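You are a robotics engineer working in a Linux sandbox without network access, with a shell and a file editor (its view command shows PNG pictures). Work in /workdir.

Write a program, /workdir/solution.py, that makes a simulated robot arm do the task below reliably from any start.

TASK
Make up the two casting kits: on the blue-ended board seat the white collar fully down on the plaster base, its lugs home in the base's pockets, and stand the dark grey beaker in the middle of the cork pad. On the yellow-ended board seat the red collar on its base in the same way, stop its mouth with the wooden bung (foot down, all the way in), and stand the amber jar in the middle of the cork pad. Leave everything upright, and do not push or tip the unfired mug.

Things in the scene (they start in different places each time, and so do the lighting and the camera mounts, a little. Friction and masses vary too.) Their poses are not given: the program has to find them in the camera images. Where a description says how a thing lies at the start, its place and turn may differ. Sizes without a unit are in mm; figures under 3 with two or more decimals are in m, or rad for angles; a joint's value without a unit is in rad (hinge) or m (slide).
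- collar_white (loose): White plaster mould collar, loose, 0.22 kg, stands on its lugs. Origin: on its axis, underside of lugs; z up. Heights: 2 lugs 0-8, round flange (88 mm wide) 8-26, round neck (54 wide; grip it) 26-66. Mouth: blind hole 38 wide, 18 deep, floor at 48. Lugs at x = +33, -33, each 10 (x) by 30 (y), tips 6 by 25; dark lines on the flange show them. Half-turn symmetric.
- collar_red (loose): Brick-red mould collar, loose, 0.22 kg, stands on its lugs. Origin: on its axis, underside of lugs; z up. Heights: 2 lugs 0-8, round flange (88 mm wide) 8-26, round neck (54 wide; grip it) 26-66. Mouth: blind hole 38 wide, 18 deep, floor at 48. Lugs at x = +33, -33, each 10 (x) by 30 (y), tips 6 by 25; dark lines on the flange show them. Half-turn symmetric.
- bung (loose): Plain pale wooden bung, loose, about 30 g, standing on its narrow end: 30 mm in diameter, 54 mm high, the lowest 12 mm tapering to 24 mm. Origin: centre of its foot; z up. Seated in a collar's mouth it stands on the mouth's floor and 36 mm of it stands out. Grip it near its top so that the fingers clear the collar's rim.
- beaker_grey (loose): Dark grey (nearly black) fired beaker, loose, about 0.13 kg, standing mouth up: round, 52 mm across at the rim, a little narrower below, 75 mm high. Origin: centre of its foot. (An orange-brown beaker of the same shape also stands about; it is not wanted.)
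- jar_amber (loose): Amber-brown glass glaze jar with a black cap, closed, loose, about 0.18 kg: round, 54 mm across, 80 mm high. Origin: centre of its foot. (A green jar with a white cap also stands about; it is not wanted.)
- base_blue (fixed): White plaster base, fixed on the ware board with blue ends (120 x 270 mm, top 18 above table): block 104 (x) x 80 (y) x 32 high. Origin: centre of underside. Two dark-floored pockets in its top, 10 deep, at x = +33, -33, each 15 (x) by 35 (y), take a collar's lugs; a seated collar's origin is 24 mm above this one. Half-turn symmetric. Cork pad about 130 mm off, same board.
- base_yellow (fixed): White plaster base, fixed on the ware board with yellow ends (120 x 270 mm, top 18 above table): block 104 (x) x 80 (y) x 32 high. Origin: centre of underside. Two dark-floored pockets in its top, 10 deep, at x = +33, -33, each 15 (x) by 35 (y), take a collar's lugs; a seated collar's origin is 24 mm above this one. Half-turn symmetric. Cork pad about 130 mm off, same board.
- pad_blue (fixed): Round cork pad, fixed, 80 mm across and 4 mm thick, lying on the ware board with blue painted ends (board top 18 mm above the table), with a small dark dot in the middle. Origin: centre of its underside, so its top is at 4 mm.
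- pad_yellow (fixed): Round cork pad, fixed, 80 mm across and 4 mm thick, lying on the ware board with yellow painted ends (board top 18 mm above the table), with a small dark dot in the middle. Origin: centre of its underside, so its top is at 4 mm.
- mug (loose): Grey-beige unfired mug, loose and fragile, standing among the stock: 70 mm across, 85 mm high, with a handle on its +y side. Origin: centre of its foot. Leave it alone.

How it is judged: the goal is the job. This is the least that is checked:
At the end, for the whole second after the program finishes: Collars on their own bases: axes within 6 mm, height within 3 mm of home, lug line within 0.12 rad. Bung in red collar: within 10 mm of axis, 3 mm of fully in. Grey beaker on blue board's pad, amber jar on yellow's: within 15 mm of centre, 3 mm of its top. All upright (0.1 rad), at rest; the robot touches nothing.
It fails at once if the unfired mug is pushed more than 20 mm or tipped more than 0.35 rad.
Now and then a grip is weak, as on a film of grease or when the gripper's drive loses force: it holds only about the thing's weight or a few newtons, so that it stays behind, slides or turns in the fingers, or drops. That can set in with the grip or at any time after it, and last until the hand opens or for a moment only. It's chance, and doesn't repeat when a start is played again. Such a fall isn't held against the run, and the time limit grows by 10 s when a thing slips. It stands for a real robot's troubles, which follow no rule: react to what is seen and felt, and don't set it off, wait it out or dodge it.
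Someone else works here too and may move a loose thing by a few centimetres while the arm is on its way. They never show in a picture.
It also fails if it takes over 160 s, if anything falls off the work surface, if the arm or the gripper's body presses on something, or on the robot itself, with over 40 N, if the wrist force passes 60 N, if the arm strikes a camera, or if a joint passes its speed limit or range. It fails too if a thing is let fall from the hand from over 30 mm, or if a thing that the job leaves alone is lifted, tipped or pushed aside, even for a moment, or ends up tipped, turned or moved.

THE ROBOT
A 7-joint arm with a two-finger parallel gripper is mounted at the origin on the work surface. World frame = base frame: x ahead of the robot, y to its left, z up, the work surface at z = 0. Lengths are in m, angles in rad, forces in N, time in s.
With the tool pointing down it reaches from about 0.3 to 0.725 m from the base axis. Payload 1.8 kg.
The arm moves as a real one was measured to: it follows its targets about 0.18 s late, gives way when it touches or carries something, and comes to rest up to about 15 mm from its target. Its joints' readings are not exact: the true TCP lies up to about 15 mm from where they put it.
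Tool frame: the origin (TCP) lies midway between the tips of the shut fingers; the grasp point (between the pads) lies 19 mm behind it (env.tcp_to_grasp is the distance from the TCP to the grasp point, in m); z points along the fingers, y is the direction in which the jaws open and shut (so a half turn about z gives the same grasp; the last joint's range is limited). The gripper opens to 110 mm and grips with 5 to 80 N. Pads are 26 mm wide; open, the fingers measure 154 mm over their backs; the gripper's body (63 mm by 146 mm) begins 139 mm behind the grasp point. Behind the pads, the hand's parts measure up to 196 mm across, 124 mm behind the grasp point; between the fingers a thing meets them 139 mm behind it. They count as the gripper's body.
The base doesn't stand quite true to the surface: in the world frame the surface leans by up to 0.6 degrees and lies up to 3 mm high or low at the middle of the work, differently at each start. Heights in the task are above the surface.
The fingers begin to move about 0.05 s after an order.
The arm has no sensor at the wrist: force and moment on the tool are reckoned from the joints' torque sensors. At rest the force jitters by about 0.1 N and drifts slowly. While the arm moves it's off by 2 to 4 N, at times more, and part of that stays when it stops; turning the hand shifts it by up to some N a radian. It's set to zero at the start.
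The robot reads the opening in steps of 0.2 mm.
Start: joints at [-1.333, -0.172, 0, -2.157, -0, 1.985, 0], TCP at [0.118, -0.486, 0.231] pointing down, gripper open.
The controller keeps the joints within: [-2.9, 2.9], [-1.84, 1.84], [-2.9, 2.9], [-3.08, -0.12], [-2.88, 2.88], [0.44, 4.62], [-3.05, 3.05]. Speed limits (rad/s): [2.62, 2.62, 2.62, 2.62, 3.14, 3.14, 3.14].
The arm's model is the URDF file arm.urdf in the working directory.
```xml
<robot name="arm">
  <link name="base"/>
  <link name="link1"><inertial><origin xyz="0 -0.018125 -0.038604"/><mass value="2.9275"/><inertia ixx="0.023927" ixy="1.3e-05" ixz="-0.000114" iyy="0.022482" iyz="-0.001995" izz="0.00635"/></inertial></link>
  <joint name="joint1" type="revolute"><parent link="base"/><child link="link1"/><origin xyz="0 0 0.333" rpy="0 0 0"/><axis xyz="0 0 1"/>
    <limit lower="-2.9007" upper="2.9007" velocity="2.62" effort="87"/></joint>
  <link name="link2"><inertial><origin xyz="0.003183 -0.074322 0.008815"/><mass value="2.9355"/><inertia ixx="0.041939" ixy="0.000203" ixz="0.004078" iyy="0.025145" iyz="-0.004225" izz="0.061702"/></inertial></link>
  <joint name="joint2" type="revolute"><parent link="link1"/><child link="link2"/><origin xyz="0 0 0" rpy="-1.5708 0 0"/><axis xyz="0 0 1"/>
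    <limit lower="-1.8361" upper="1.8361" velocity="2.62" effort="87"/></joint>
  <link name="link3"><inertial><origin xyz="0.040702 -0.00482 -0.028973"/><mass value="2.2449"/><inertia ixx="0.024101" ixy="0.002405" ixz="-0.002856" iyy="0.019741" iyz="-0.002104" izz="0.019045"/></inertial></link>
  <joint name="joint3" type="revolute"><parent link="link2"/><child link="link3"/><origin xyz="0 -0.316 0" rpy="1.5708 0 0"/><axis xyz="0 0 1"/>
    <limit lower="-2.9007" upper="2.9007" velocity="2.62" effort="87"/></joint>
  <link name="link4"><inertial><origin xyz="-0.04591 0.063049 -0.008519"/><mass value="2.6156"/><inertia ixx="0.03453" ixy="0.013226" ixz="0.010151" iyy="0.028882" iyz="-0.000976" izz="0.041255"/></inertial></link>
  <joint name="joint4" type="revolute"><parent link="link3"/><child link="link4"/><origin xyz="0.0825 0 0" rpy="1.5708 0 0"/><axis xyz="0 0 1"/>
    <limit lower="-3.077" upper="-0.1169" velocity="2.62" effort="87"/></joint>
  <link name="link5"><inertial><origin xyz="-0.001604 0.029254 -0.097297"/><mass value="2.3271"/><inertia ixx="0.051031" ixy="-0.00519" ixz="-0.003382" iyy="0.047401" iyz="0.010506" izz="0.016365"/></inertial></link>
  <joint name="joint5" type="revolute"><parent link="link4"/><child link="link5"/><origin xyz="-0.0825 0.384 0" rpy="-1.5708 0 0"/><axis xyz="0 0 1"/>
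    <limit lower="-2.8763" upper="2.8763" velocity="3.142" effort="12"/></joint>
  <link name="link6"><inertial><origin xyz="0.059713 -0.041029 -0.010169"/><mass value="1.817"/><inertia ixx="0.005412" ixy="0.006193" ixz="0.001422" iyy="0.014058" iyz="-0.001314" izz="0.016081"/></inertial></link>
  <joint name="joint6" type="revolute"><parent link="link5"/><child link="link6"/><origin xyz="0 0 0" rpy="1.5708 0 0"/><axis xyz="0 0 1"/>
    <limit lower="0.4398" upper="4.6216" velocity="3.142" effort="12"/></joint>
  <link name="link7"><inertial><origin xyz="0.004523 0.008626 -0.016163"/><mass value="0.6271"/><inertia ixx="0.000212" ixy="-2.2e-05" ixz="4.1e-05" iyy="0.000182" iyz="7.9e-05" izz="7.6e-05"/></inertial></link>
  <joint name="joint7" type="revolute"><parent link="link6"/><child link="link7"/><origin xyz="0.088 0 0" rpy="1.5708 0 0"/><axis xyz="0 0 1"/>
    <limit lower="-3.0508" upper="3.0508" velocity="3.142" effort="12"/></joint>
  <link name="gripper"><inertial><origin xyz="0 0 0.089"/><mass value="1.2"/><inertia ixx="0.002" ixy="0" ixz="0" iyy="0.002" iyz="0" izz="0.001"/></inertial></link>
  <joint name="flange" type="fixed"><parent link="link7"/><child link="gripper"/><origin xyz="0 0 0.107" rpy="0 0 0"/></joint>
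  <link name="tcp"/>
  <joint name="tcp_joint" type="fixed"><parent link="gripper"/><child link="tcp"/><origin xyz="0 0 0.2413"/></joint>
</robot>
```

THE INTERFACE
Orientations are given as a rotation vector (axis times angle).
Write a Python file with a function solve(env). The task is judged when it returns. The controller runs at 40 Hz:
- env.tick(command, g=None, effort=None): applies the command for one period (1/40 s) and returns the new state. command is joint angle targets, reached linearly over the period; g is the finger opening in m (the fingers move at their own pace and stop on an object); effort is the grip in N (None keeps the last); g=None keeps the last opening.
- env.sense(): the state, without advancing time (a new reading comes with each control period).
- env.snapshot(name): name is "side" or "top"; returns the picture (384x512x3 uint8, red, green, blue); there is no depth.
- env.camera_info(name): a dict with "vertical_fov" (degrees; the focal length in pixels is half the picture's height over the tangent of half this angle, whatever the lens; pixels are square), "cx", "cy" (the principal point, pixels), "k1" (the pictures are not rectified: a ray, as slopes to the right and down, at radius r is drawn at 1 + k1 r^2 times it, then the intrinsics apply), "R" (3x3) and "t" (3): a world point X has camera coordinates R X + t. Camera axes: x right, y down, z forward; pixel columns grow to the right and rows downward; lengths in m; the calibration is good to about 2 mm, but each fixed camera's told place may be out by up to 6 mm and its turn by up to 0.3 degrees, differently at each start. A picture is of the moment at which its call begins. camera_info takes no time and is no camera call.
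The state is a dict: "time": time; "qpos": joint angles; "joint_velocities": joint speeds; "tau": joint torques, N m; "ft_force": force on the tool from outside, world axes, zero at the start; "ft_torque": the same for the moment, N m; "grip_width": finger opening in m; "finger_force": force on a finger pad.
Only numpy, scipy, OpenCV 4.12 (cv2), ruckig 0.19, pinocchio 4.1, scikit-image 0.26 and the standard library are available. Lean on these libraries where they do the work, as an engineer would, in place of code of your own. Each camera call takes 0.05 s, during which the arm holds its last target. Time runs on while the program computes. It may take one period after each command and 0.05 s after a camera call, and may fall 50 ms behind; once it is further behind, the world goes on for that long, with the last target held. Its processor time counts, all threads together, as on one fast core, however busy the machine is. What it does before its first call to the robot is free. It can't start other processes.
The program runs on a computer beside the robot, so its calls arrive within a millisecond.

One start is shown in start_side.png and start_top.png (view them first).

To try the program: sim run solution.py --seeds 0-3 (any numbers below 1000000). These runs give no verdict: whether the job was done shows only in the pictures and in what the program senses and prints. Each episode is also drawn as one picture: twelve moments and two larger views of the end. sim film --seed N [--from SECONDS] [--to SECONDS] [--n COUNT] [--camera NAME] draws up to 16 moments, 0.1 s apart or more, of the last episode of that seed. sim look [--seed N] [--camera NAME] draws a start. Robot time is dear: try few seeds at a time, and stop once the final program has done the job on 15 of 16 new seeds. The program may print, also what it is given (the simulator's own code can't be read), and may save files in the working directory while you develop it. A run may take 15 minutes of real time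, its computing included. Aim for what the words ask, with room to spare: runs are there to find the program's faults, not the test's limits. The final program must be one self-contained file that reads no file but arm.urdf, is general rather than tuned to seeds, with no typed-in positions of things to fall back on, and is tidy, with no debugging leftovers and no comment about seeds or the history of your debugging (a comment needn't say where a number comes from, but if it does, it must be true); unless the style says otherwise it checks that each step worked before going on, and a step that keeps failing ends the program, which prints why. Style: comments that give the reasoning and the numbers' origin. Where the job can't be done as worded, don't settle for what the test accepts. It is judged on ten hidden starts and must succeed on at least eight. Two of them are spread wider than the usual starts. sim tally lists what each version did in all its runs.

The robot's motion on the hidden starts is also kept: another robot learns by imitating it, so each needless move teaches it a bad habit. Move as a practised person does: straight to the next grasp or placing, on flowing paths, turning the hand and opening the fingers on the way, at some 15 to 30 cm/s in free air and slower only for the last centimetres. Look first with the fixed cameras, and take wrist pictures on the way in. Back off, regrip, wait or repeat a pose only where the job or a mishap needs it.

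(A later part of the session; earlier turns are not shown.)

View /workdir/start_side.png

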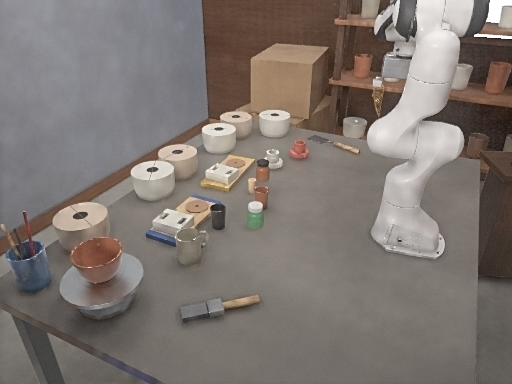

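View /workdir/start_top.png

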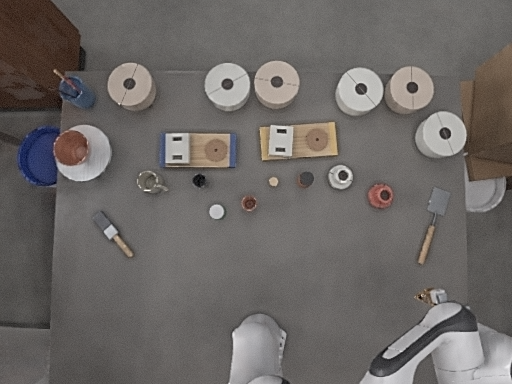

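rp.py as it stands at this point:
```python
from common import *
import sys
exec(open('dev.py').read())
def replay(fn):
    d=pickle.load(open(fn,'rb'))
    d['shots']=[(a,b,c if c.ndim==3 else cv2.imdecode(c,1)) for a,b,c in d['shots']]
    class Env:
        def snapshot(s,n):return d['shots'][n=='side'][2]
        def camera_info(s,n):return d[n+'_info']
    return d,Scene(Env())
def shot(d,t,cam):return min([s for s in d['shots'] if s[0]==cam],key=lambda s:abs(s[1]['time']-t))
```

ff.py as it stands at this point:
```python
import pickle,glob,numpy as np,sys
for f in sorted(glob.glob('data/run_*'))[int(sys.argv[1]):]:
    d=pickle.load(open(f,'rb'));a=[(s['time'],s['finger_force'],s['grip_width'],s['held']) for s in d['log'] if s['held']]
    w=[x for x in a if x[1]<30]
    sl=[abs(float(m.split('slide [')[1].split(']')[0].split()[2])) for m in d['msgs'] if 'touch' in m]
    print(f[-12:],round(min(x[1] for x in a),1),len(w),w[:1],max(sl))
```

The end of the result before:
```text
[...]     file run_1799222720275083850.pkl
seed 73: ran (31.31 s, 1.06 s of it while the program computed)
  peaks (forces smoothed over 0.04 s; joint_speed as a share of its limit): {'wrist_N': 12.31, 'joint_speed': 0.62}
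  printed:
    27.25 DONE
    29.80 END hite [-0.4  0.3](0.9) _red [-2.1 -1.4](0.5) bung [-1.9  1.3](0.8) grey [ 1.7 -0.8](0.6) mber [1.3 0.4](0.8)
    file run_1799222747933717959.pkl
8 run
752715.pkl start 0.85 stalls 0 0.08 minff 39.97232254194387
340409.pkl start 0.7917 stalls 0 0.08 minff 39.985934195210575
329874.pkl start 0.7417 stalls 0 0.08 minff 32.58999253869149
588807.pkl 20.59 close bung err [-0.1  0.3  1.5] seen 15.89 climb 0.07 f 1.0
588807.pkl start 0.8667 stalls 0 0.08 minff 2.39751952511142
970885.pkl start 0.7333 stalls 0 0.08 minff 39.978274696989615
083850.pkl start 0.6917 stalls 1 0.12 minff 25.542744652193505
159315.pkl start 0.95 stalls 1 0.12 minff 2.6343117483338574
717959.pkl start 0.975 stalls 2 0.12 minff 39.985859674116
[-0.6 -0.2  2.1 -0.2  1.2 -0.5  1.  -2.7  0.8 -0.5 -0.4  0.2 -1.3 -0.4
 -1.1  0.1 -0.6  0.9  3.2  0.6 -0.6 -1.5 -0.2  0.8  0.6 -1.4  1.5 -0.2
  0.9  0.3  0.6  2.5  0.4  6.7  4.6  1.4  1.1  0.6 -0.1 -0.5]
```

```bash
cd /workdir; cat > ev.py <<'E'
from rp import *
from scipy.optimize import least_squares
out=[]
for f in sorted(glob.glob('data/run_*'))[-int(sys.argv[1]):]:
    d,sc=replay(f);rig=sc.rig;S={c:[s for s in d['shots'] if s[0]==c][-1] for c in('top','side')};P={c:Picture(S[c][2],rig.cameras[c]) for c in S};l=f[-10:-4]
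    for n,j in JOBS.items():
        lv=sc.things[j.support].level+j.rise;sh=SHAPES[n]
        sc.things[n]=Thing(sh,'top',rig.cameras['top'].project(sc.place(j.support)+j.rise*UP+sh.centre),lv,sc.things[j.support].yaw,0,j.depth)
    for n,j in JOBS.items():
        t=sc.things[n];M={}
        for c in S:
            P[c].screen(sc.cover(c,sc.place(n),n,S[c][1]['qpos'],.08) if not(c=='top' and n=='collar_red') else sc.arm_outlines(c,S[c][1]['qpos'])+[rig.cameras[c].project(sc.place('bung')+lathe((19,18),(17,56))*MM)])
            v=t.view(rig,c);s,shr,sf=P[c].search(v,(3,3));M[c]=v.anchor+max([P[c].fit(v,x) for x in(sf[s.argmax()],(0,0))],key=lambda x:x[2])[0]
        c0=t.pose(rig).act(t.shape.centre);x=least_squares(lambda x:np.concatenate([rig.cameras[c].project(c0+x*MM)-M[c] for c in S]),np.zeros(3)).x
        l+=' %s %s'%(n[-4:],x.round(1))
        if 'collar' in n:
            P['top'].screen([]);e=lug_evidence(P['top'],rig.cameras['top'],t.shape,pin.SE3(turn(t.yaw),sc.place(n)+[x[0]*MM,x[1]*MM,0]));l+='%+.2f(%.2f)'%(wrap_half(np.radians(e.argmax())),e.max())
    print(l)
    for m in d['msgs']:
        if 'touch' in m and float(m.split()[3])>3:print('    ',[x for x in d['msgs'] if 'close' in x and float(x.split()[0])<float(m.split()[0])][-1][:25],m[:130])
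    out.append(crop(S['side'][2],[],rig.cameras['side'].project((sc.place('collar_red')+sc.place('collar_white'))/2),60,4))
sheet(out,4)
E
python3 ev.py 8; python3 - <<'E'
import pickle,glob
for k,a,b in(('970885',8,12.5),('083850',4,8.5)):
    d=pickle.load(open(glob.glob('/workdir/data/run_*%s.pkl'%k)[0],'rb'));print(*[m[:90] for m in d['msgs'] if a<float(m.split()[0])<b and 'held' not in m],sep='\n')
E
```

View /workdir/a.png

```text
752715 hite [-0.7  0.5  1.5]+0.00(0.20) _red [-0.7  4.6  1.3]+1.29(0.02) bung [-1.1  5.9 -0.2] grey [0.5 1.8 0.8] mber [-0.4 -0.5 -1.2]
340409 hite [-1.4  0.4 -0. ]+0.02(0.27) _red [-2.1  2.7  0.5]+0.00(0.16) bung [-2.6  5.  -0.2] grey [-1.8  0.5 -0.6] mber [-2.5  0.8 -0.4]
329874 hite [-0.6 -0.1 -1.4]-0.02(0.19) _red [ 0.4  1.7 -1.4]+0.05(0.07) bung [-0.2  3.8 -1.6] grey [-0.7  0.6 -0. ] mber [-0.7  0.2 -1.6]
588807 hite [-0.6  1.1 -0.3]+0.00(0.31) _red [-0.6  0.3  0.1]+0.00(0.15) bung [ 1.2  1.3 -0.1] grey [ 0.5 -0.9 -0.1] mber [ 0.2  0.3 -0.3]
     20.59 close bung err [-0. 23.49 touch gap 3.2 err [0.8 0.2 3.2] f [-1.6 -2.2  9.8] free -1.0 slide [0. 0. 0.] off [ 2.7  2.5  3.6 -8.4  7.3 -5.8 -0.1]
970885 hite [-0.7  2.5 -1.2]-0.02(0.33) _red [-2.8  4.   2.1]+0.10(0.11) bung [-1.5  2.7 -0.1] grey [-2.9  3.2  0.9] mber [-1.6  0.4  0.5]
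083850 hite [0.5 1.  0.4]+0.07(0.18) _red [-0.3 -0.3 -0.3]-0.03(0.10) bung [-1.8  1.2  0.6] grey [ 0.   1.1 -0.9] mber [-1.  -2.  -0.1]
159315 hite [-1.5  1.9  2. ]+0.03(0.13) _red [0.5 5.3 1.8]+0.12(0.08) bung [ 2.4  3.8 -0.3] grey [-0.6  0.5 -1. ] mber [ 0.9  1.  -0.5]
     19.15 close beaker_grey e 21.85 touch gap 6.7 err [-0.1  1.4  6.7] f [-0.4 -1.4 -0.7] free -4.7 slide [-1.2 -0.1  0.1] off [-1.   2.6  5.3 -7.   6.5 -6.2 -0
     24.12 close bung err [ 0. 28.80 touch gap 4.6 err [0.6 0.8 4.6] f [-3.5  0.6  9.3] free -0.8 slide [-1.6 -0.1 -0. ] off [-0.5  1.9  4.6 -7.4  8.4 -7.1 -0. ]
717959 hite [-0.2  0.  -0.8]-0.02(0.22) _red [-1.2 -0.6  0.3]+0.03(0.17) bung [-3.9 -0.   0.7] grey [ 1.2 -0.8  0.4] mber [ 0.4  0.1 -0.1]
9.83 hover err [-1.3 -1.1  7.9] f [ 0.3  0.8 -0.8]
10.33 touch gap -1.5 err [-1.2 -1.  -1.5] f [0.6 0.5 4.2] free -2.0 slide [ 0.5 -0.1  0.5]
10.48 plan collar_white [510.8 363.   -3.9] yaw 1.07 open 0.092
10.81 collar_white moved by [ 21.7 -13.8   0.2] side sc 0.58 here 0.30 share 1.00
10.81 plan collar_white [532.5 349.3  -4.2] yaw 1.13 open 0.092
6.27 hover err [-0.4 -2.1  7.5] f [-0.1  1.5  0.4]
6.67 touch gap -1.4 err [-1.1 -1.4 -1.4] f [-1.3 -0.6  5.4] free -2.4 slide [ 0.2  0.1 -0.
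6.82 plan collar_white [419.1  48.5   0.8] yaw -0.83 open 0.093
6.84 collar_white moved by [18.9 12.7 -0. ] side sc 0.67 here 0.08 share 0.55
6.84 plan collar_white [437.9  61.2   0.7] yaw -0.81 open 0.094
```

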